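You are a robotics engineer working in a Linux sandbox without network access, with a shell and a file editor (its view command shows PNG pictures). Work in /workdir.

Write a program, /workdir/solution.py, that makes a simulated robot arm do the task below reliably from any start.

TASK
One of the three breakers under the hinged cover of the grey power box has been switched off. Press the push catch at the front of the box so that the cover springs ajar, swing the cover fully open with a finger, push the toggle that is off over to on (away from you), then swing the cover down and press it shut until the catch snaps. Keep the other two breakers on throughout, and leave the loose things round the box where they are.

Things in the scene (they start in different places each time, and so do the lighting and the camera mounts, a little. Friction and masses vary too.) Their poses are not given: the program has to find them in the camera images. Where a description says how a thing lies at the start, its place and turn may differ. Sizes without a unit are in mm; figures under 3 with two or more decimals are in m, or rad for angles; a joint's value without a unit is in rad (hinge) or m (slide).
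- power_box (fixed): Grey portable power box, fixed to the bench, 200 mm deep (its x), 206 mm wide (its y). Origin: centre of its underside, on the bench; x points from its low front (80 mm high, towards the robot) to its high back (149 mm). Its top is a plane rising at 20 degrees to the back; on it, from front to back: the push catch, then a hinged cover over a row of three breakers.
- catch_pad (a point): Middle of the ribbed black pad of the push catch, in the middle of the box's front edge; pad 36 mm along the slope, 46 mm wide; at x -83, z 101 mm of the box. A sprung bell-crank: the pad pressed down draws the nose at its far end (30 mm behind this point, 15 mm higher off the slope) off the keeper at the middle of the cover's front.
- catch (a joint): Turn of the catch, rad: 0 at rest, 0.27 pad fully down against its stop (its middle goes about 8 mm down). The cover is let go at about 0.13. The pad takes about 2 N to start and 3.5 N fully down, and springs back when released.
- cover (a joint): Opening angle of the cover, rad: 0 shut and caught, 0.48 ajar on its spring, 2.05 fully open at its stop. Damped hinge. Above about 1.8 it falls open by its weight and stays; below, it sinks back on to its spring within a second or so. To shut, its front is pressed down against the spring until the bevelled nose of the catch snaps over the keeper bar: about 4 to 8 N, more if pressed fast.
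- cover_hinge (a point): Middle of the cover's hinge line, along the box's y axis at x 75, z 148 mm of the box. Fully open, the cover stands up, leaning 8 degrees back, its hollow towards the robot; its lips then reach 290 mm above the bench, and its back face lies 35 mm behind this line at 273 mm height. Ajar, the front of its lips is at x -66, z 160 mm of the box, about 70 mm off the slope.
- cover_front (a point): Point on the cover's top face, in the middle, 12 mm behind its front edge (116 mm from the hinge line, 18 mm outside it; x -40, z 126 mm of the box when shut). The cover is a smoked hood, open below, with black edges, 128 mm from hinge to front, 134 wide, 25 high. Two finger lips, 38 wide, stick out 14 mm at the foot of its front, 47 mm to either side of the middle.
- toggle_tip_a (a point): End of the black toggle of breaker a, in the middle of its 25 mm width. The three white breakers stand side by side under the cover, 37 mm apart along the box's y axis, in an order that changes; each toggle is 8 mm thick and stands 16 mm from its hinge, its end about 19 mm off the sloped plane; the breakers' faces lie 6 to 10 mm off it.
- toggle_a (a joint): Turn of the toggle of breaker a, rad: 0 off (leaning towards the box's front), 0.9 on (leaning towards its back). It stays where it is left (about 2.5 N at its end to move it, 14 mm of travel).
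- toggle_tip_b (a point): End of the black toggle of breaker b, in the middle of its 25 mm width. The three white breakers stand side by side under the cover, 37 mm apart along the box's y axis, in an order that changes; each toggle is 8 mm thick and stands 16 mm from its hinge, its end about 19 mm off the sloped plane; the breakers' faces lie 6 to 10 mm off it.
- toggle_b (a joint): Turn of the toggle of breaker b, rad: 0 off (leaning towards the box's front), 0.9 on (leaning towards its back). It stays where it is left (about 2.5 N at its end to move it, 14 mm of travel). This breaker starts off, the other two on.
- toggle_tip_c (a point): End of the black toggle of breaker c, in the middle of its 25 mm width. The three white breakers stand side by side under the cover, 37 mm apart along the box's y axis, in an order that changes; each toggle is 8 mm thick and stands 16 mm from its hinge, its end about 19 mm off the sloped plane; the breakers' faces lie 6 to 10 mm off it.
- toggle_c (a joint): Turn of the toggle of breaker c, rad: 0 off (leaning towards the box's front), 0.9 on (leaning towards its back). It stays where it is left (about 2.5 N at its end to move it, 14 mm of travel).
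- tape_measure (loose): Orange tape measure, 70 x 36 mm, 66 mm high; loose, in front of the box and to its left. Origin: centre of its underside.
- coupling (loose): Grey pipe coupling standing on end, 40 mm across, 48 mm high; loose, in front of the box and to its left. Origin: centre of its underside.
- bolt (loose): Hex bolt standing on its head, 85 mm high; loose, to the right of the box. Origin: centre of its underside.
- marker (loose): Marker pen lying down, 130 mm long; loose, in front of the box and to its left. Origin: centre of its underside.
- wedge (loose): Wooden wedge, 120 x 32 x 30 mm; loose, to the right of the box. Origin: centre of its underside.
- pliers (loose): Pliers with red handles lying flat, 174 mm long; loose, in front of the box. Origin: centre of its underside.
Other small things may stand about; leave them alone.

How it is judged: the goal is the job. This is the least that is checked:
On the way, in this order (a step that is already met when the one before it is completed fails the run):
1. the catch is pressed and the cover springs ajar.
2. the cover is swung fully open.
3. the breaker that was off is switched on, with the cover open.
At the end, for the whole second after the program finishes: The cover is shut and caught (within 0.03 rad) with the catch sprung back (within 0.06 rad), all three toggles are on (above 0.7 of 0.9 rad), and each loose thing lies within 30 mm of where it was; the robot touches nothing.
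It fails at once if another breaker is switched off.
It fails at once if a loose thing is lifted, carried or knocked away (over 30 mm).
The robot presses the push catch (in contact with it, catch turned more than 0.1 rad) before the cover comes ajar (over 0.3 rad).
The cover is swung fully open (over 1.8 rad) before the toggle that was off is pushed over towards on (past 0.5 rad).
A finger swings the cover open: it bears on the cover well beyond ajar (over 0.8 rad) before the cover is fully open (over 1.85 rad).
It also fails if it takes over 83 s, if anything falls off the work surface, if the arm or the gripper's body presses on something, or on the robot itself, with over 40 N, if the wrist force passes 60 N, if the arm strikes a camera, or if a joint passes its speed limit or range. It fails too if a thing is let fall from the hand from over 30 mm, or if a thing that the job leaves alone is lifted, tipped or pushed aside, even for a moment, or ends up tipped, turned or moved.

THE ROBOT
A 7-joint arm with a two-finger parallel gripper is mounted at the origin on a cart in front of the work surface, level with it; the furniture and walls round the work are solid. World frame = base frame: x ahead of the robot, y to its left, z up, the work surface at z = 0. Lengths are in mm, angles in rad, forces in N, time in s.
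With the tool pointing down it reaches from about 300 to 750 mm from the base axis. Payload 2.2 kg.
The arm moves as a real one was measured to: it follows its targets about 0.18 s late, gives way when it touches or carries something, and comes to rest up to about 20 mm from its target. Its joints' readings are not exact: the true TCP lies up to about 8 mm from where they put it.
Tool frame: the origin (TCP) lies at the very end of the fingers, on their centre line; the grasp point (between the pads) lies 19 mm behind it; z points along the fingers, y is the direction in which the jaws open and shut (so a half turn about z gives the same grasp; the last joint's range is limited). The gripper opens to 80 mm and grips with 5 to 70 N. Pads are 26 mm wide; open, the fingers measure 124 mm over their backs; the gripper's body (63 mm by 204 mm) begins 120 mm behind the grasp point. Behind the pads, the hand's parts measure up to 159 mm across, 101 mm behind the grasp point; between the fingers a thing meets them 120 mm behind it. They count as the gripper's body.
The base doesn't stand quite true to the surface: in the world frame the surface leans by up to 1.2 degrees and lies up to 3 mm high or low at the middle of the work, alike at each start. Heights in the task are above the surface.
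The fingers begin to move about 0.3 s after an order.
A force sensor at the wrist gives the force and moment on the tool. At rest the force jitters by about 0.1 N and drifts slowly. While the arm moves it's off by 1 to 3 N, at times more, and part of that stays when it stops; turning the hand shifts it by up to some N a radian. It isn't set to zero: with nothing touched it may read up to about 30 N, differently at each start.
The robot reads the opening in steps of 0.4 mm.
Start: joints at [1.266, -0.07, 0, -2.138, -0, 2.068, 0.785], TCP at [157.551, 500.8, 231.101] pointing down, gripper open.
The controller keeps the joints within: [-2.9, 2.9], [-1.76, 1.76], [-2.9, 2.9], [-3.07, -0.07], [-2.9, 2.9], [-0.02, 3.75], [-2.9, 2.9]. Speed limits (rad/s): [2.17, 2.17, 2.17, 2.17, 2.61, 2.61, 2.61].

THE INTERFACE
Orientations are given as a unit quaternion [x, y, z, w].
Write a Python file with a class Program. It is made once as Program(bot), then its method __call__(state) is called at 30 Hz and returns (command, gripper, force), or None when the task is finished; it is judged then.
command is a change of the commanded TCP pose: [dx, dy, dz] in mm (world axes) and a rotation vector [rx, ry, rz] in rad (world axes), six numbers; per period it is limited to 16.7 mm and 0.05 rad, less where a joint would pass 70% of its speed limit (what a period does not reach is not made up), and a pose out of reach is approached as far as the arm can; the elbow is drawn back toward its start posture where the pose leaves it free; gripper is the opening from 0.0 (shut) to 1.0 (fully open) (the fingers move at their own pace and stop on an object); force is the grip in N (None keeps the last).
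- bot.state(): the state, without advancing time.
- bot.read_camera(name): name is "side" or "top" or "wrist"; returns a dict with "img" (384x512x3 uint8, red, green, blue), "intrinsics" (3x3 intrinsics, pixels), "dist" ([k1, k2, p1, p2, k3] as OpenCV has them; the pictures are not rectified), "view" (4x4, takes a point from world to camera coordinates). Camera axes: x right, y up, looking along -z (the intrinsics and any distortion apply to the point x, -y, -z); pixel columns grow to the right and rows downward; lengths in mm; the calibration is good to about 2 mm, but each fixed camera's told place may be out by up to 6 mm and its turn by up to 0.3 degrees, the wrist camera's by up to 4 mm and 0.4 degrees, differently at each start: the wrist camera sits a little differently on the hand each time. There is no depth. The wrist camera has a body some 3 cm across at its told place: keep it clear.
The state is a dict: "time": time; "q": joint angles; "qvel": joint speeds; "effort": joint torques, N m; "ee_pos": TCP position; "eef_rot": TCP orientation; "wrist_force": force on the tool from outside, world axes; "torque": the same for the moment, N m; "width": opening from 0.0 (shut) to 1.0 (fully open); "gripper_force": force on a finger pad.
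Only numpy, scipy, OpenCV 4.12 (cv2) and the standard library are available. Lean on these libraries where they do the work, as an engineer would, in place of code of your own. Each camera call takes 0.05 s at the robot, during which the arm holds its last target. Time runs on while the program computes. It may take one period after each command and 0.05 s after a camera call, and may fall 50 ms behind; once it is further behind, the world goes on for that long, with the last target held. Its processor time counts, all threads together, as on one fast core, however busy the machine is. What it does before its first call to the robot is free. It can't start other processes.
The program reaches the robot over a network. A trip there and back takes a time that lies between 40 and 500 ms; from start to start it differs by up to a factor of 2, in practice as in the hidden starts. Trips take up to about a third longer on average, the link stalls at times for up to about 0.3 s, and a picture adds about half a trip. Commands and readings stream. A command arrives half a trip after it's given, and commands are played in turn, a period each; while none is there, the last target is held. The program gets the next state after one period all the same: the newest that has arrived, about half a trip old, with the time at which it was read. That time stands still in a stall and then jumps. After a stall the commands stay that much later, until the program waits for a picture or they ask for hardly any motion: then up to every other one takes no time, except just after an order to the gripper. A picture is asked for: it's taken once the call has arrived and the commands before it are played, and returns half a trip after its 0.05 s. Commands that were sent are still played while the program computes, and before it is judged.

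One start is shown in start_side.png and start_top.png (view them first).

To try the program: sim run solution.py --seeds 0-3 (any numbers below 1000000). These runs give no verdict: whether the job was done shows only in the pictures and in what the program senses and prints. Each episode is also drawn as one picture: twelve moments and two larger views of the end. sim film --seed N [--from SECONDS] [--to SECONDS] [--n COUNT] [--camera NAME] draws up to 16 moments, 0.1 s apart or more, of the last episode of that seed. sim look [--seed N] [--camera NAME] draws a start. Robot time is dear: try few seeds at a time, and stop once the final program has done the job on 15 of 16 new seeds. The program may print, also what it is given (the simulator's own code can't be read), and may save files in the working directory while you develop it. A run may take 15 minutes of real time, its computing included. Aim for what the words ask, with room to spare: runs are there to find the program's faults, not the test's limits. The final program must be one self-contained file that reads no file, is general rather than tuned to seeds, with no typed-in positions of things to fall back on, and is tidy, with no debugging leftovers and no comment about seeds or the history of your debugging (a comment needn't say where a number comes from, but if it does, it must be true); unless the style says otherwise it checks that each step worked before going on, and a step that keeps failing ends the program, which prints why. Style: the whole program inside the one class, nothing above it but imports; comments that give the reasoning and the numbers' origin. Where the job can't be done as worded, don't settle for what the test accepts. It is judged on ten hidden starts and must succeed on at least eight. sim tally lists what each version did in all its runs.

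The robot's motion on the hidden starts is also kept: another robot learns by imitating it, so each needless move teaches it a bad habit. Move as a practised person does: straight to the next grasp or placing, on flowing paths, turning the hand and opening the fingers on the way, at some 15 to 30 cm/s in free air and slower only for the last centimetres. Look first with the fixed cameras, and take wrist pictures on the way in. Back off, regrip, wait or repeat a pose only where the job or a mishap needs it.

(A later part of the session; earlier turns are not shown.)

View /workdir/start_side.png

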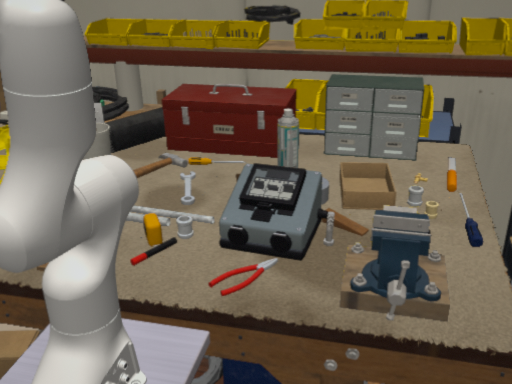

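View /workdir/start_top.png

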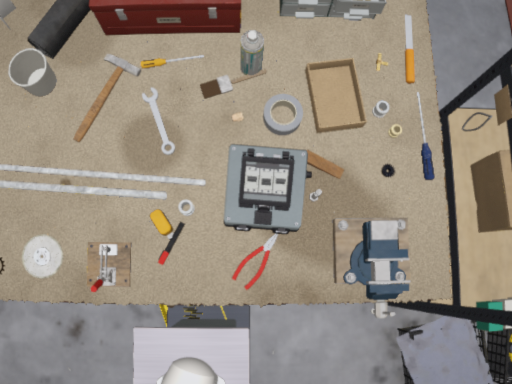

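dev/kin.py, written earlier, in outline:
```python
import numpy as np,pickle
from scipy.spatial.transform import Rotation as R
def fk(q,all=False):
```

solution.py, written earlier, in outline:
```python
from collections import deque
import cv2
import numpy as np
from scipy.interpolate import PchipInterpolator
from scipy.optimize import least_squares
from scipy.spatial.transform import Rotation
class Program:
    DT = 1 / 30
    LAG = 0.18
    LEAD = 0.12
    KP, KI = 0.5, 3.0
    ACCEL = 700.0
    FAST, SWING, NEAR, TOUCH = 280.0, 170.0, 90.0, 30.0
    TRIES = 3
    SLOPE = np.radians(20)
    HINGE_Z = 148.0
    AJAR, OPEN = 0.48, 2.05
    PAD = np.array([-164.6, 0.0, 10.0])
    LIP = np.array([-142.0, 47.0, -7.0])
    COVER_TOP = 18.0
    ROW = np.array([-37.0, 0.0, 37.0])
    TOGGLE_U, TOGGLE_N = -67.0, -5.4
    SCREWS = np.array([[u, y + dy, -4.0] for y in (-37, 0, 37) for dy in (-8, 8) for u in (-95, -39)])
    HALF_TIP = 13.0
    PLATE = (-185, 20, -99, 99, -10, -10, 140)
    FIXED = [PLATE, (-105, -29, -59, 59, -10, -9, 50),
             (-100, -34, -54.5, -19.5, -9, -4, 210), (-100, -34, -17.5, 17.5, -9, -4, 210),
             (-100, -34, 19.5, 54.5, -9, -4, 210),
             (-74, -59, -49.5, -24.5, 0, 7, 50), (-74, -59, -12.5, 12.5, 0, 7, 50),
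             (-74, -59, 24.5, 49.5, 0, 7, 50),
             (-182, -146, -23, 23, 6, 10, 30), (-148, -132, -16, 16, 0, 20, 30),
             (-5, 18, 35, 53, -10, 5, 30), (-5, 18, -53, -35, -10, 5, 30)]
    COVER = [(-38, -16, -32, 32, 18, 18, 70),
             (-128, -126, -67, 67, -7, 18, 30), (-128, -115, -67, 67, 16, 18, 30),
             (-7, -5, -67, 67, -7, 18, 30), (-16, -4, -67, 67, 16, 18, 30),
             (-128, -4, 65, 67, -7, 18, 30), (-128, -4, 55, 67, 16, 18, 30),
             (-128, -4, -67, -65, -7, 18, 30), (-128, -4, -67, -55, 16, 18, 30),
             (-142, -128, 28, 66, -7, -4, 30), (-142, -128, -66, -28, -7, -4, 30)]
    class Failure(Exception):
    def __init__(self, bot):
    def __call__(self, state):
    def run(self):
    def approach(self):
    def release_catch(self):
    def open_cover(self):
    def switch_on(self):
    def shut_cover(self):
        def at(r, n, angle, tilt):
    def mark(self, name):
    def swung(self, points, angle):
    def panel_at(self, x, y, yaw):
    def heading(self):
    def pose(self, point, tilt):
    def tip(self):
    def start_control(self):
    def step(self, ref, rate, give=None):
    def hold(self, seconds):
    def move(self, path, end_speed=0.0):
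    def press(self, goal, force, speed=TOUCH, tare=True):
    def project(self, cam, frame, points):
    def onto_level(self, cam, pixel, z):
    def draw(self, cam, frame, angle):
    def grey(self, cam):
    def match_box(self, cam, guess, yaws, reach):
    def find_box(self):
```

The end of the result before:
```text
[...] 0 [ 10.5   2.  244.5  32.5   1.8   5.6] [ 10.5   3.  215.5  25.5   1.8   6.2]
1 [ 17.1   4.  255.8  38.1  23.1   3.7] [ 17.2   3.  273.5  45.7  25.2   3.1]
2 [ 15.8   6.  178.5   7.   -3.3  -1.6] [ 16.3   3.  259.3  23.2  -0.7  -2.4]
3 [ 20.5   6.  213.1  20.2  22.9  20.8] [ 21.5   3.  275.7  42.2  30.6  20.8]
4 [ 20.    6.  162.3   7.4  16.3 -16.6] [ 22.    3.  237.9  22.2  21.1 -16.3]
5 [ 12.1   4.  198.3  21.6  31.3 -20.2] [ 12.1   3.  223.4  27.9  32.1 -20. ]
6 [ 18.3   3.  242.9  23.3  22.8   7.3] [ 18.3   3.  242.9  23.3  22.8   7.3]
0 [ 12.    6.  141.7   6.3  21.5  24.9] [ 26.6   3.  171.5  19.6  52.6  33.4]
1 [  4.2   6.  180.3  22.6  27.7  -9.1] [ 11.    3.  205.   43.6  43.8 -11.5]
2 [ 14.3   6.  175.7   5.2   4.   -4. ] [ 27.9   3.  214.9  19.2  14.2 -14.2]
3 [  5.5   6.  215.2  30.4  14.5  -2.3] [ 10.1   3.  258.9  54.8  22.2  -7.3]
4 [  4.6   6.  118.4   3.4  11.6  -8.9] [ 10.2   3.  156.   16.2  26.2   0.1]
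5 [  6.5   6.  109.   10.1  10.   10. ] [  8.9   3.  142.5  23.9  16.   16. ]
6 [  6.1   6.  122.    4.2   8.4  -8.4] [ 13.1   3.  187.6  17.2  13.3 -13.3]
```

```bash
cd /workdir; cat > dev/i2.py <<'E'
import sys;sys.path.insert(0,'dev')
from kin import *
log,_=pickle.load(open('data/run_1293_5371.pkl','rb'))
for i in list(range(0,110,10))+list(range(110,148,3))+list(range(148,157)):
    st=log[i][0];L=fk(st['q'],True);T=L[-1]@E
    J=np.array([np.r_[np.cross(l[:3,2],T[:3,3]-l[:3,3])/1000,l[:3,2]] for l in L]).T
    F=st['wrist_force']-log[140][4]
    er=(R.from_quat(st['eef_rot'])*(R.from_euler('ZYX',log[i][2][3:])*R.from_rotvec([np.pi,0,0])).inv()).as_rotvec()
    print(i,st['q'],'sv %.3f'%np.linalg.svd(J)[1][-1],'JtF',J[:3].T@F,'ef',st['effort'],'M',st['torque'],np.degrees(er))
E
python3 dev/i2.py
```

```text
0 [ 1.27 -0.07  0.   -2.14 -0.    2.07  0.79] sv 0.198 JtF [ 0.06  0.61  0.06 -0.53  0.03 -0.09  0.  ] ef [ -0.43 -28.75  -0.48  23.18   0.55   2.52   0.07] M [ 0.42 -0.52 -0.18] [-0.09  0.03  0.22]
10 [ 1.27 -0.07 -0.   -2.14 -0.    2.07  0.79] sv 0.198 JtF [ 0.75  0.74  0.74 -0.66  0.33 -0.13 -0.  ] ef [ -3.15 -29.99  -2.86  22.46   0.35   2.75   0.07] M [ 0.48 -0.4  -0.16] [-2.03  0.75  4.5 ]
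20 [ 1.21 -0.1  -0.06 -2.2  -0.    2.11  0.76] sv 0.202 JtF [ 0.46  0.96  0.44 -0.68  0.2   0.    0.  ] ef [ -2.45 -30.99  -1.99  22.91  -0.28   2.91  -0.46] M [ 0.45 -0.46 -0.18] [-3.42  1.9   5.27]
30 [ 1.1  -0.21 -0.15 -2.31 -0.02  2.15  0.68] sv 0.208 JtF [-0.31  0.81 -0.32 -0.44 -0.14  0.12  0.  ] ef [ -1.38 -25.49  -0.2   22.75  -0.25   3.06  -0.45] M [ 0.21 -0.45 -0.18] [-3.22  2.4   4.91]
40 [ 0.99 -0.31 -0.23 -2.41 -0.05  2.21  0.62] sv 0.209 JtF [ 0.27  0.49  0.2  -0.46  0.1  -0.05  0.  ] ef [ -1.42 -21.12   0.4   22.75  -0.28   3.2   -0.5 ] M [ 0.05 -0.3  -0.16] [-2.96  2.85  5.69]
50 [ 0.86 -0.35 -0.3  -2.48 -0.07  2.29  0.54] sv 0.205 JtF [-0.12  0.57 -0.16 -0.36 -0.06  0.03  0.  ] ef [ -1.6  -21.11   1.25  22.87  -0.31   3.23  -0.45] M [-0.03 -0.21 -0.14] [-2.89  3.45  6.31]
60 [ 0.7  -0.46 -0.35 -2.57 -0.11  2.32  0.49] sv 0.200 JtF [-0.29  0.57 -0.31 -0.7  -0.12 -0.28 -0.  ] ef [ -1.41 -17.62   2.65  22.4   -0.27   3.06  -0.52] M [-0.13 -0.05 -0.12] [-2.9   4.12  5.71]
70 [ 0.5  -0.66 -0.39 -2.72 -0.16  2.32  0.43] sv 0.190 JtF [-0.11  0.31 -0.13 -0.39 -0.06 -0.15 -0.  ] ef [-1.08 -8.29  3.68 22.36 -0.24  3.51 -0.55] M [-0.2   0.26 -0.08] [-1.83  4.11  5.28]
80 [ 0.33 -0.72 -0.49 -2.81 -0.19  2.41  0.31] sv 0.170 JtF [-0.38  0.44 -0.31 -0.33 -0.16 -0.14 -0.  ] ef [-0.56 -4.88  5.   22.57 -0.27  3.58 -0.5 ] M [-0.29  0.5  -0.03] [-0.78  3.46  5.42]
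90 [ 0.24 -0.67 -0.66 -2.83 -0.19  2.54  0.16] sv 0.152 JtF [-0.32  0.22 -0.24  0.01 -0.09 -0.02 -0.  ] ef [-0.96 -4.82  6.59 23.25  1.01  3.58 -0.49] M [-0.24  0.72  0.04] [0.15 2.14 5.32]
100 [ 0.2  -0.58 -0.82 -2.78 -0.13  2.62 -0.02] sv 0.133 JtF [-0.12  0.71 -0.34 -0.54 -0.07 -0.12 -0.  ] ef [-0.65 -4.8   7.72 21.9   1.05  3.51 -0.55] M [-0.22  0.92  0.08] [0.59 1.32 4.09]
110 [ 0.23 -0.45 -0.98 -2.68  0.05  2.67 -0.24] sv 0.104 JtF [ 0.01  0.22 -0.09 -0.1  -0.01  0.03  0.  ] ef [ 0.42 -5.84  9.31 21.4   0.66  3.28 -0.52] M [-0.16  1.03  0.12] [ 1.    0.22 -0.75]
113 [ 0.23 -0.44 -0.97 -2.68  0.06  2.67 -0.24] sv 0.103 JtF [ 0.16  0.25  0.   -0.28 -0.   -0.04  0.  ] ef [ 0.17 -6.01  8.86 21.6   0.75  3.32 -0.43] M [-0.14  1.01  0.14] [ 0.72  1.07 -0.88]
116 [ 0.24 -0.44 -0.97 -2.68  0.07  2.68 -0.25] sv 0.102 JtF [-0.05  0.24 -0.13 -0.29 -0.02 -0.09 -0.  ] ef [ 1.56 -4.7   7.49 20.    1.03  3.28 -0.68] M [-0.16  1.06  0.12] [ 0.64  1.57 -1.2 ]
119 [ 0.27 -0.42 -0.99 -2.68  0.12  2.7  -0.29] sv 0.097 JtF [ 0.13 -0.17  0.16 -0.08  0.02 -0.11  0.  ] ef [ 2.58 -3.43  6.35 18.83  1.14  3.09 -0.7 ] M [-0.15  1.02  0.13] [ 0.96  1.11 -1.22]
122 [ 0.34 -0.4  -1.06 -2.68  0.2   2.74 -0.36] sv 0.087 JtF [-0.11  0.01 -0.08  0.3  -0.    0.17  0.  ] ef [ 2.31 -3.15  6.92 19.22  0.59  2.95 -0.55] M [-0.22  1.01  0.12] [ 1.65  0.02 -0.94]
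125 [ 0.48 -0.37 -1.19 -2.68  0.29  2.8  -0.46] sv 0.073 JtF [ 0.16  0.39 -0.12 -0.67 -0.01 -0.19 -0.  ] ef [-0.51 -2.84  8.56 20.94  0.    3.   -0.4 ] M [-0.24  1.15  0.14] [ 2.16 -0.78 -0.47]
128 [ 0.58 -0.34 -1.28 -2.68  0.34  2.83 -0.51] sv 0.065 JtF [-0.01  0.42 -0.28 -0.56 -0.01 -0.09 -0.  ] ef [-2.2  -2.26  8.11 21.52 -0.03  3.04 -0.39] M [-0.23  1.19  0.15] [ 1.82 -0.41 -0.16]
131 [ 0.61 -0.33 -1.31 -2.68  0.36  2.83 -0.53] sv 0.061 JtF [ 0.03  0.29 -0.18 -0.56 -0.01 -0.14 -0.  ] ef [-0.59 -1.46  6.43 20.67  0.33  2.91 -0.53] M [-0.18  1.15  0.16] [ 1.34  0.13 -0.08]
134 [ 0.62 -0.32 -1.33 -2.67  0.37  2.83 -0.55] sv 0.060 JtF [-0.02  0.14 -0.11 -0.07 -0.    0.04 -0.  ] ef [ 1.24 -0.38  6.75 19.87  0.3   2.51 -0.58] M [-0.22  1.14  0.13] [ 1.07  0.17 -0.31]
137 [ 0.66 -0.31 -1.37 -2.66  0.39  2.83 -0.58] sv 0.059 JtF [-0.38  0.31 -0.46  0.   -0.01  0.16 -0.  ] ef [ 1.68  0.98  7.91 19.51  0.14  2.52 -0.51] M [-0.28  1.17  0.1 ] [ 1.13 -0.09 -0.47]
140 [ 0.71 -0.31 -1.42 -2.65  0.41  2.83 -0.59] sv 0.058 JtF [-1.12  0.58 -1.09 -0.41 -0.02  0.05 -0.  ] ef [ 1.7   2.09  8.46 19.49  0.13  2.72 -0.48] M [-0.26  1.63  0.2 ] [ 1.38 -0.27 -0.46]
143 [ 0.74 -0.3  -1.45 -2.64  0.43  2.84 -0.6 ] sv 0.057 JtF [-1.56  0.73 -1.45  0.06 -0.03  0.35 -0.  ] ef [ 2.    2.35  8.77 19.23  0.21  2.71 -0.53] M [-0.43  1.72  0.13] [ 1.47 -0.16 -0.45]
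146 [ 0.77 -0.3  -1.46 -2.64  0.44  2.84 -0.6 ] sv 0.056 JtF [-1.49  0.7  -1.39  0.2  -0.02  0.42 -0.  ] ef [ 1.81  2.51  8.27 18.85  0.21  2.54 -0.52] M [-0.57  1.69  0.05] [ 1.3  -0.06 -0.5 ]
148 [ 0.79 -0.29 -1.47 -2.64  0.44  2.85 -0.6 ] sv 0.055 JtF [-1.31  0.5  -1.09  0.31 -0.01  0.34 -0.  ] ef [ 1.7   2.51  7.82 18.41  0.19  2.47 -0.46] M [-0.54  1.65  0.06] [ 1.08 -0.01 -0.52]
149 [ 0.79 -0.29 -1.47 -2.64  0.45  2.86 -0.6 ] sv 0.055 JtF [-1.52  0.66 -1.36  0.07 -0.01  0.32 -0.  ] ef [ 1.8   2.53  7.75 18.24  0.23  2.46 -0.49] M [-0.56  1.72  0.05] [ 1.01  0.   -0.52]
150 [ 0.8  -0.29 -1.48 -2.64  0.45  2.86 -0.6 ] sv 0.054 JtF [-2.17  0.88 -1.86  0.27 -0.01  0.49 -0.  ] ef [ 1.98  2.42  7.87 18.04  0.18  2.42 -0.48] M [-0.61  2.04  0.09] [ 0.89  0.05 -0.55]
151 [ 0.81 -0.29 -1.49 -2.64  0.45  2.86 -0.6 ] sv 0.054 JtF [-2.43  0.78 -1.84  0.53 -0.    0.48 -0.  ] ef [ 2.34  2.34  8.07 17.9   0.2   2.41 -0.53] M [-0.33  2.01  0.21] [ 0.8   0.11 -0.59]
152 [ 0.81 -0.29 -1.49 -2.64  0.45  2.87 -0.6 ] sv 0.054 JtF [-3.2   0.32 -1.53  2.22 -0.    0.72 -0.  ] ef [ 2.65  2.69  7.61 17.47  0.16  2.33 -0.56] M [0.5  1.98 0.63] [ 0.72  0.14 -0.64]
153 [ 0.82 -0.29 -1.49 -2.64  0.45  2.87 -0.6 ] sv 0.053 JtF [-3.79  0.29 -1.68  2.31  0.    0.6  -0.  ] ef [ 2.99  2.82  7.38 17.31  0.21  2.36 -0.56] M [0.86 2.49 0.9 ] [ 0.65  0.26 -0.67]
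154 [ 0.82 -0.29 -1.5  -2.64  0.45  2.87 -0.6 ] sv 0.053 JtF [-3.35 -0.34 -0.7   2.81  0.    0.34 -0.  ] ef [ 3.58  2.88  7.19 17.01  0.17  2.46 -0.49] M [1.68 2.1  1.26] [ 0.59  0.38 -0.69]
155 [ 0.82 -0.29 -1.5  -2.64  0.45  2.87 -0.6 ] sv 0.054 JtF [-3.15 -0.63 -0.23  2.67  0.    0.01 -0.  ] ef [ 3.76  2.95  6.86 16.61  0.14  2.56 -0.55] M [2.28 2.29 1.6 ] [ 0.55  0.55 -0.69]
156 [ 0.83 -0.29 -1.5  -2.64  0.46  2.87 -0.61] sv 0.054 JtF [-3.52 -0.7  -0.21  2.9   0.   -0.05 -0.  ] ef [ 3.9   2.93  6.62 16.51  0.12  2.58 -0.51] M [2.67 2.37 1.82] [ 0.57  0.54 -0.68]
```

```bash
cd /workdir; cat > dev/iks.py <<'E'
import sys;sys.path.insert(0,'dev')
from kin import *
def jac(q):
    L=fk(q,True);T=L[-1]@E
    z=np.array([l[:3,2] for l in L]);o=np.array([l[:3,3] for l in L])
    return T,np.r_[np.cross(z,T[:3,3]-o).T/1000,z.T]
def follow(C,g=.017,W=np.array([0,0,1,0,0,0,0.]),q=q0):
    q=q.copy();Q=[]
    for p,Rm in C:
        for it in range(2):
            T,J=jac(q);e=np.r_[(p-T[:3,3])/1000,R.from_matrix(Rm@T[:3,:3].T).as_rotvec()];P=np.linalg.pinv(J)
            q+=P@e+(it==0)*g*(np.eye(7)-P@J)@(W*(q0-q))
        Q.append(q.copy())
    return np.array(Q)
if __name__=='__main__':
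  for name in('data/ex1.pkl','data/run_1293_5371.pkl'):
    log,_=pickle.load(open(name,'rb'))
    if 'ex1' in name: C=[(l[1],R.from_quat(l[2]).as_matrix()) for l in log]
    else: C=[(l[2][:3],(R.from_euler('ZYX',l[2][3:])*R.from_rotvec([np.pi,0,0])).as_matrix()) for l in log]
    q=np.array([l[0]['q'] for l in log])
    for W in([0,0,1,0,0,0,0],[0,1,1,1,1,1,1],[0,1,1,1,1,1,0],[0,1,1,1,0,0,0],[0,0,1,0,1,0,0],[1]*7):
      print(W,[round(float((follow(C,g,np.array(W))[:-9]-q[9:]).std()),3) for g in(.005,.01,.017,.025,.033,.05)])
E
python3 dev/iks.py
```

```text
[0, 0, 1, 0, 0, 0, 0] [0.362, 0.204, 0.089, 0.052, 0.072, 0.113]
[0, 1, 1, 1, 1, 1, 1] [0.352, 0.239, 0.169, 0.139, 0.134, 0.146]
[0, 1, 1, 1, 1, 1, 0] [0.286, 0.14, 0.048, 0.044, 0.068, 0.101]
[0, 1, 1, 1, 0, 0, 0] [0.318, 0.158, 0.059, 0.063, 0.092, 0.131]
[0, 0, 1, 0, 1, 0, 0] [0.309, 0.17, 0.077, 0.046, 0.058, 0.09]
[1, 1, 1, 1, 1, 1, 1] [0.524, 0.458, 0.434, 0.425, 0.422, 0.419]
[0, 0, 1, 0, 0, 0, 0] [0.168, 0.126, 0.07, 0.044, 0.165, 0.275]
[0, 1, 1, 1, 1, 1, 1] [0.17, 0.141, 0.115, 0.099, 0.092, 0.095]
[0, 1, 1, 1, 1, 1, 0] [0.143, 0.087, 0.037, 0.137, 0.211, 0.291]
[0, 1, 1, 1, 0, 0, 0] [0.156, 0.104, 0.042, 0.131, 0.214, 0.306]
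[0, 0, 1, 0, 1, 0, 0] [0.15, 0.1, 0.049, 0.05, 0.164, 0.255]
[1, 1, 1, 1, 1, 1, 1] [0.201, 0.194, 0.187, 0.182, 0.179, 0.175]
```

```bash
cd /workdir; cat > dev/strat.py <<'E'
import sys;sys.path[:0]=['dev','.']
from iks import *
from solution import Program
from multiprocessing import Pool
W=np.array([0,1,1,1,1,1,0.])
class P(Program):
    def __init__(s,box,k,kt,dt,rad):
        s.box=box;s.k=k;s.kt=kt;s.dt=dt;s.C=[];s.marks={};s.rad=rad
        s.bot=s;s.state=pickle.load(open('data/cap0.pkl','rb'))['st'];s.fresh=False
    def read_camera(s,n): s.C+=[s.C[-1]]*4
    def find_box(s): s.panel=s.panel_at(*s.box)
    def refine_box(s,*a): return True
    def cover_state(s,*a): pass
    def toggle_angles(s,*a): return np.array([1,0,1])
    def mark(s,n): s.marks[n]=len(s.C)-1
    def step(s,ref,rate,give=None):
        s.ref=ref;s.C.append((ref[:3],(R.from_euler('ZYX',ref[3:])*R.from_rotvec([np.pi,0,0])).as_matrix()));return 1
    def press(s,goal,*a,**k):
        g=s.ref+(goal-s.ref)*.4;yield from s.move([(g,30)])
    def pose(s,pt,tilt):
        p=super().pose(pt,tilt);az=np.arctan2(p[1],p[0]);h=s.heading()
        if pt[0]<-150 and pt[2]<80 and abs(pt[1])<1: tilt+=s.dt
        d=h+s.kt*(az-h);y=h+s.k*(az-h)
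        r=R.from_rotvec(-np.radians(tilt)*np.array([-np.sin(d),np.cos(d),0]))*R.from_euler('z',y)
        return np.r_[p[:3],r.as_euler('ZYX')]
def ev(a):
    p=P(*a)
    import io,contextlib
    with contextlib.redirect_stdout(io.StringIO()): list(p.run())
    Q=follow(p.C,.018,W);sv=np.array([np.linalg.svd(jac(q)[1])[1][-1] for q in Q])
    n=p.panel[:3,2];st=[np.linalg.norm(jac(Q[p.marks[m]])[1][:3].T@n) for m in('pad','face','shut')]
    return [sv.min(),abs(np.diff(Q,axis=0)).max()*30,Q[:,3].min(),Q[:,5].max(),abs(Q[:,2]).max(),abs(Q[:,4]).max(),*st]
boxes=[(x,y,np.radians(w)) for x,y in((570,-185),(570,-260),(645,-185),(645,-260)) for w in(-15,0,15)]
if __name__=='__main__':
  with Pool(4) as pl:
    for cfg in[(0,0,0,1),(0,0,-10,1),(0,.5,-4,1),(0,1,0,1),(0,1,-8,1),(.5,.5,-4,1)]:
        r=np.array(pl.map(ev,[(b,*cfg) for b in boxes]));print(cfg,'\n sv v q4 q6 q3 q5 lever*3');print(r.T)
E
OMP_NUM_THREADS=1 python3 dev/strat.py
```

```text
(0, 0, 0, 1) 
 sv v q4 q6 q3 q5 lever*3
[[ 0.07  0.05  0.06  0.04  0.05  0.04  0.01  0.03  0.03  0.01  0.01  0.06]
 [ 1.23  1.18  1.05  1.26  1.19  1.23  1.53  1.75  1.87  5.17  2.21  1.48]
 [-3.13 -3.09 -2.91 -3.05 -2.95 -2.74 -2.91 -2.88 -2.71 -2.83 -2.74 -2.64]
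 [ 3.42  3.32  3.02  3.4   3.21  2.83  3.38  3.32  2.85  3.36  3.02  2.65]
 [ 0.36  0.96  1.21  0.83  1.22  1.57  0.72  1.4   1.31  1.71  1.37  1.13]
 [ 0.44  0.35  0.6   0.38  0.5   0.75  0.38  0.52  1.23  0.55  1.43  1.18]
 [ 0.41  0.36  0.36  0.37  0.33  0.36  0.46  0.29  0.39  0.28  0.35  0.54]
 [ 0.47  0.48  0.53  0.49  0.51  0.57  0.54  0.53  0.59  0.56  0.59  0.65]
 [ 0.48  0.5   0.55  0.51  0.54  0.6   0.54  0.56  0.61  0.57  0.6   0.66]]
(0, 0, -10, 1) 
 sv v q4 q6 q3 q5 lever*3
[[ 0.07  0.05  0.06  0.05  0.05  0.09  0.02  0.04  0.09  0.01  0.06  0.11]
 [ 1.23  1.18  1.04  1.26  1.25  1.11  2.21  1.87  1.21  5.3   1.46  1.22]
 [-3.13 -3.09 -2.9  -3.05 -2.93 -2.69 -2.9  -2.84 -2.66 -2.83 -2.65 -2.53]
 [ 3.42  3.32  2.99  3.4   3.2   2.68  3.38  3.32  2.8   3.36  2.95  2.66]
 [ 0.42  0.85  0.91  0.6   1.05  0.88  0.88  1.26  0.78  1.6   0.72  0.83]
 [ 0.38  0.35  0.74  0.35  0.59  1.08  0.35  0.76  1.27  0.39  1.44  1.18]
 [ 0.39  0.39  0.42  0.4   0.4   0.48  0.44  0.43  0.49  0.46  0.48  0.57]
 [ 0.47  0.48  0.53  0.49  0.52  0.59  0.54  0.54  0.6   0.56  0.59  0.65]
 [ 0.48  0.5   0.55  0.51  0.54  0.61  0.54  0.56  0.61  0.57  0.6   0.66]]
(0, 0.5, -4, 1) 
 sv v q4 q6 q3 q5 lever*3
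[[ 0.07  0.06  0.05  0.06  0.04  0.03  0.03  0.03  0.02  0.01  0.03  0.06]
 [ 1.23  1.19  1.15  1.27  1.4   1.29  1.38  2.38  2.69  3.65  1.87  1.91]
 [-3.13 -3.13 -3.05 -3.05 -3.02 -2.9  -2.9  -2.91 -2.75 -2.84 -2.71 -2.65]
 [ 3.42  3.39  3.31  3.41  3.36  3.25  3.38  3.37  3.26  3.37  3.16  2.97]
 [ 0.37  0.58  0.91  0.47  0.91  1.14  0.49  1.13  1.29  0.8   0.75  0.88]
 [ 0.44  0.44  0.41  0.43  0.41  0.56  0.34  0.46  1.29  0.38  1.65  1.46]
 [ 0.41  0.41  0.41  0.41  0.39  0.4   0.46  0.4   0.45  0.45  0.46  0.54]
 [ 0.47  0.49  0.53  0.5   0.53  0.58  0.54  0.55  0.6   0.56  0.6   0.66]
 [ 0.48  0.5   0.55  0.51  0.55  0.61  0.54  0.56  0.62  0.57  0.61  0.67]]
(0, 1, 0, 1) 
 sv v q4 q6 q3 q5 lever*3
[[ 0.05  0.04  0.02  0.03  0.02  0.01  0.01  0.01  0.01  0.01  0.01  0.01]
 [ 1.23  1.2   1.12  1.27  1.21  1.11  1.38  1.35  5.81  5.21  4.86  3.93]
 [-3.13 -3.12 -3.07 -3.05 -3.02 -2.94 -2.9  -2.91 -2.82 -2.82 -2.78 -2.77]
 [ 3.42  3.42  3.42  3.42  3.42  3.41  3.38  3.39  3.39  3.37  3.37  3.36]
 [ 0.32  0.42  0.51  0.39  0.49  0.59  0.35  0.45  0.64  0.51  0.72  0.64]
 [ 0.49  0.61  0.68  0.54  0.63  0.65  0.4   0.5   0.91  0.63  0.8   0.5 ]
 [ 0.41  0.45  0.52  0.44  0.5   0.57  0.47  0.49  0.53  0.48  0.52  0.6 ]
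 [ 0.47  0.49  0.54  0.5   0.53  0.59  0.53  0.55  0.59  0.56  0.58  0.65]
 [ 0.48  0.51  0.56  0.51  0.55  0.61  0.54  0.56  0.61  0.57  0.6   0.67]]
(0, 1, -8, 1) 
 sv v q4 q6 q3 q5 lever*3
[[ 0.07  0.07  0.06  0.06  0.06  0.05  0.04  0.04  0.03  0.03  0.02  0.01]
 [ 1.23  1.2   1.12  1.27  1.21  1.19  1.38  1.35  1.6   1.49  1.96  4.19]
 [-3.13 -3.13 -3.08 -3.05 -3.03 -2.96 -2.9  -2.91 -2.87 -2.84 -2.82 -2.76]
 [ 3.42  3.42  3.42  3.42  3.41  3.41  3.38  3.39  3.39  3.37  3.37  3.36]
 [ 0.39  0.48  0.57  0.46  0.55  0.64  0.43  0.51  0.6   0.5   0.58  0.66]
 [ 0.42  0.5   0.53  0.44  0.49  0.48  0.31  0.36  0.39  0.32  0.37  0.51]
 [ 0.4   0.42  0.48  0.42  0.46  0.52  0.45  0.46  0.51  0.47  0.5   0.57]
 [ 0.47  0.49  0.54  0.5   0.53  0.59  0.54  0.55  0.6   0.56  0.59  0.65]
 [ 0.48  0.51  0.56  0.51  0.55  0.61  0.54  0.56  0.61  0.57  0.6   0.66]]
(0.5, 0.5, -4, 1) 
 sv v q4 q6 q3 q5 lever*3
[[ 0.07  0.06  0.05  0.06  0.04  0.03  0.03  0.03  0.03  0.01  0.03  0.07]
 [ 1.23  1.19  1.14  1.27  1.38  1.36  1.38  2.37  1.76  3.52  1.82  1.68]
 [-3.13 -3.13 -3.04 -3.05 -3.02 -2.89 -2.9  -2.9  -2.73 -2.84 -2.71 -2.65]
 [ 3.42  3.39  3.3   3.41  3.36  3.25  3.38  3.37  3.12  3.37  3.15  2.97]
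 [ 0.36  0.56  0.9   0.46  0.91  1.09  0.5   1.13  0.78  0.79  0.69  0.78]
 [ 0.43  0.39  0.34  0.4   0.34  0.68  0.34  0.47  1.55  0.38  1.65  1.46]
 [ 0.41  0.41  0.42  0.42  0.39  0.42  0.46  0.41  0.47  0.45  0.47  0.56]
 [ 0.47  0.49  0.53  0.5   0.53  0.59  0.54  0.55  0.6   0.56  0.6   0.66]
 [ 0.48  0.5   0.55  0.51  0.55  0.61  0.54  0.56  0.62  0.57  0.61  0.67]]
```

```bash
cd /workdir; cat > dev/strat2.py <<'E'
import sys;sys.path[:0]=['dev','.']
from strat import *
class P2(P):
    def __init__(s,box,c): super().__init__(box,0,0,0,1);s.c=c
    def pose(s,pt,tilt,lat=0):
        p=Program.pose(s,pt,tilt);r=R.from_euler('ZXY',[s.heading()+np.radians(s.c[4]),np.radians(lat),-np.radians(tilt)])
        return np.r_[p[:3],r.as_euler('ZYX')]
    def run(s):
        s.start_control();s.find_box();tp,tl,lat,side,_=s.c
        goal=s.pose([-172,0,75],tp,lat/2);ends=np.array([s.ref[:2],goal[:2]]);via=(s.ref+goal)/2;via[:2]*=.9*np.linalg.norm(ends,axis=1).mean()/np.linalg.norm(via[:2]);via[2]=230
        yield from s.move([(via,280),(goal,280)]);s.read_camera(0)
        yield from s.move([(s.pose([-172,0,20],tp,lat/2),150),(s.pose([-172,0,2],tp,lat/2),20)]);s.mark('pad')
        path=[(s.pose([-172,side*30,22],(tp+tl)/2,lat),90)]
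        for a in np.linspace(.4,1.9,8):
            le=np.radians(tl-20);al=np.array([np.sin(le),0,-np.cos(le)]);fr=np.array([np.cos(le),0,np.sin(le)])
            path.append((s.pose(s.swung(s.LIP*[1,side,1],a)+35*al-13*fr,tl,lat),150))
        yield from s.move(path)
        yield from s.move([(s.pose([-105,0,85],15,lat/2),200),(s.pose([-100,0,20],12),150),(s.pose([-100,0,2],12),20),(s.pose([-75,0,2],12),20)]);s.mark('face')
        yield from s.shut_cover()
def ev2(a):
    p=P2(*a);list(p.run())
    Q=follow(p.C,.018,W);sv=np.array([np.linalg.svd(jac(q)[1])[1][-1] for q in Q])
    return [sv.min(),sv.argmin()/30,abs(np.diff(Q,axis=0)).max()*30,Q[:,3].min(),Q[:,3].max(),Q[:,5].max(),abs(Q[:,2]).max(),np.linalg.svd(jac(Q[p.marks['pad']])[1][:3])[1][-1]]
if __name__=='__main__':
  with Pool(4) as pl:
    for cfg in[(12,25,0,1,0),(12,20,0,1,0),(12,25,15,1,0),(12,25,-15,1,0),(12,25,0,-1,0),(12,25,0,-1,25),(12,30,0,-1,45)]:
        r=np.array(pl.map(ev2,[(b,cfg) for b in boxes]));print(cfg,'sv t v q4 q4 q6 q3 svpad');print(r.T)
E
OMP_NUM_THREADS=1 python3 dev/strat2.py
```

```text
(12, 25, 0, 1, 0) sv t v q4 q4 q6 q3 svpad
[[ 0.1   0.08  0.08  0.08  0.06  0.11  0.07  0.06  0.1   0.06  0.08  0.11]
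 [ 5.67  5.8   5.97  5.97  6.1   6.27  5.73  5.83  6.    6.    6.13 13.03]
 [ 1.22  1.17  1.03  1.26  1.16  1.    1.38  1.37  1.2   1.45  1.37  1.21]
 [-2.94 -2.93 -2.81 -2.86 -2.8  -2.64 -2.71 -2.7  -2.58 -2.65 -2.58 -2.49]
 [-1.81 -1.81 -1.8  -1.69 -1.69 -1.69 -1.47 -1.47 -1.47 -1.33 -1.33 -1.33]
 [ 3.09  3.04  2.85  3.08  2.95  2.7   3.06  3.    2.79  3.05  2.9   2.68]
 [ 0.44  0.59  0.73  0.54  0.69  0.82  0.48  0.61  0.73  0.56  0.69  0.76]
 [ 0.19  0.19  0.2   0.2   0.2   0.22  0.22  0.22  0.24  0.23  0.24  0.26]]
(12, 20, 0, 1, 0) sv t v q4 q4 q6 q3 svpad
[[ 0.15  0.11  0.1   0.12  0.09  0.11  0.12  0.1   0.12  0.11  0.11  0.11]
 [ 4.7   5.7   5.87  5.87  6.    4.4   5.67  5.77  5.93  5.9   6.07 12.97]
 [ 1.22  1.17  1.03  1.26  1.16  1.    1.38  1.33  1.2   1.45  1.37  1.21]
 [-2.88 -2.87 -2.77 -2.81 -2.75 -2.62 -2.66 -2.65 -2.56 -2.59 -2.56 -2.49]
 [-1.81 -1.81 -1.8  -1.69 -1.69 -1.69 -1.47 -1.47 -1.47 -1.33 -1.33 -1.33]
 [ 2.94  2.91  2.78  2.94  2.85  2.68  2.91  2.89  2.74  2.9   2.82  2.65]
 [ 0.44  0.59  0.73  0.54  0.69  0.82  0.48  0.61  0.73  0.56  0.69  0.76]
 [ 0.19  0.19  0.2   0.2   0.2   0.22  0.22  0.22  0.24  0.23  0.24  0.26]]
(12, 25, 15, 1, 0) sv t v q4 q4 q6 q3 svpad
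[[ 0.05  0.08  0.11  0.07  0.11  0.11  0.07  0.12  0.12  0.11  0.11  0.11]
 [ 5.77  5.9   4.1   6.07  4.27  3.67  5.83  3.97  3.33  6.13 13.13 13.27]
 [ 1.27  1.17  1.03  1.26  1.16  1.    1.38  1.33  1.2   1.45  1.37  1.21]
 [-2.91 -2.79 -2.66 -2.77 -2.66 -2.53 -2.66 -2.6  -2.49 -2.57 -2.52 -2.43]
 [-1.81 -1.81 -1.8  -1.69 -1.69 -1.69 -1.47 -1.47 -1.47 -1.33 -1.33 -1.33]
 [ 3.05  2.82  2.67  2.87  2.75  2.59  2.93  2.79  2.66  2.82  2.73  2.58]
 [ 0.66  0.69  0.82  0.65  0.78  0.87  0.57  0.7   0.78  0.66  0.76  0.78]
 [ 0.18  0.19  0.22  0.19  0.22  0.25  0.22  0.23  0.26  0.23  0.25  0.28]]
(12, 25, -15, 1, 0) sv t v q4 q4 q6 q3 svpad
[[ 0.08  0.04  0.07  0.06  0.04  0.04  0.11  0.05  0.02  0.1   0.04  0.05]
 [ 5.77  5.9   6.07  6.07  6.2   6.4   5.87  5.97  6.13  6.13  6.27  6.37]
 [ 1.22  1.67  1.03  1.34  1.38  1.71  1.38  1.47  2.72  1.45  1.37  2.53]
 [-2.87 -2.96 -2.98 -2.82 -2.89 -2.85 -2.66 -2.71 -2.77 -2.59 -2.67 -2.63]
 [-1.81 -1.81 -1.8  -1.69 -1.69 -1.69 -1.47 -1.47 -1.47 -1.33 -1.33 -1.33]
 [ 2.89  3.17  3.21  2.98  3.21  3.15  2.86  3.06  3.19  2.91  3.14  3.06]
 [ 0.36  0.49  0.64  0.45  0.59  0.77  0.4   0.51  0.65  0.47  0.6   0.73]
 [ 0.19  0.19  0.19  0.2   0.2   0.2   0.22  0.22  0.22  0.23  0.23  0.24]]
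(12, 25, 0, -1, 0) sv t v q4 q4 q6 q3 svpad
[[ 0.08  0.06  0.1   0.05  0.09  0.11  0.05  0.09  0.12  0.07  0.11  0.11]
 [ 5.67  5.8   5.8   5.97  6.    4.4   5.77  5.8   3.43  6.   12.9  13.03]
 [ 1.22  1.23  1.26  1.31  1.43  1.    1.38  1.47  1.2   1.55  1.37  1.21]
 [-2.91 -2.8  -2.72 -2.79 -2.71 -2.59 -2.7  -2.6  -2.54 -2.59 -2.56 -2.49]
 [-1.81 -1.81 -1.8  -1.69 -1.69 -1.69 -1.47 -1.47 -1.47 -1.33 -1.33 -1.33]
 [ 3.08  2.94  2.68  3.03  2.79  2.59  3.06  2.87  2.66  2.97  2.76  2.58]
 [ 0.44  0.71  0.73  0.63  0.69  0.82  0.48  0.61  0.73  0.56  0.69  0.76]
 [ 0.19  0.19  0.2   0.2   0.2   0.22  0.22  0.22  0.24  0.23  0.24  0.26]]
(12, 25, 0, -1, 25) sv t v q4 q4 q6 q3 svpad
[[ 0.07  0.09  0.1   0.08  0.1   0.11  0.08  0.12  0.12  0.11  0.1   0.09]
 [ 5.57  5.63  4.07  5.83  4.2   3.63  5.6   3.9  12.67 12.7  12.8  13.  ]
 [ 1.2   1.19  0.97  1.36  1.12  0.95  1.48  1.31  1.18  1.44  1.36  1.21]
 [-2.85 -2.76 -2.68 -2.75 -2.67 -2.55 -2.63 -2.57 -2.51 -2.56 -2.53 -2.45]
 [-1.77 -1.74 -1.71 -1.63 -1.6  -1.57 -1.43 -1.39 -1.35 -1.26 -1.21 -1.16]
 [ 2.9   2.66  2.53  2.76  2.58  2.44  2.83  2.61  2.48  2.71  2.53  2.39]
 [ 0.75  0.72  0.85  0.7   0.81  0.92  0.6   0.73  0.82  0.68  0.79  0.82]
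 [ 0.18  0.19  0.21  0.19  0.21  0.24  0.22  0.23  0.25  0.23  0.25  0.27]]
(12, 30, 0, -1, 45) sv t v q4 q4 q6 q3 svpad
[[ 0.07  0.11  0.11  0.11  0.1   0.1   0.12  0.11  0.1   0.09  0.08  0.07]
 [ 5.6   3.87  3.97  4.03  4.1   3.53 12.5  12.63 12.8  12.8  12.93 13.1 ]
 [ 1.2   1.1   0.94  1.21  1.1   0.94  1.37  1.32  1.2   1.46  1.4   1.3 ]
 [-2.77 -2.72 -2.64 -2.72 -2.63 -2.52 -2.57 -2.54 -2.47 -2.54 -2.5  -2.42]
 [-1.7  -1.64 -1.59 -1.54 -1.49 -1.44 -1.34 -1.26 -1.19 -1.14 -1.04 -0.95]
 [ 2.69  2.55  2.42  2.6   2.47  2.33  2.64  2.5   2.36  2.55  2.41  2.28]
 [ 0.9   0.8   0.92  0.77  0.9   0.96  0.7   0.81  0.86  0.77  0.85  0.83]
 [ 0.18  0.2   0.22  0.2   0.22  0.26  0.22  0.24  0.27  0.24  0.26  0.29]]
```

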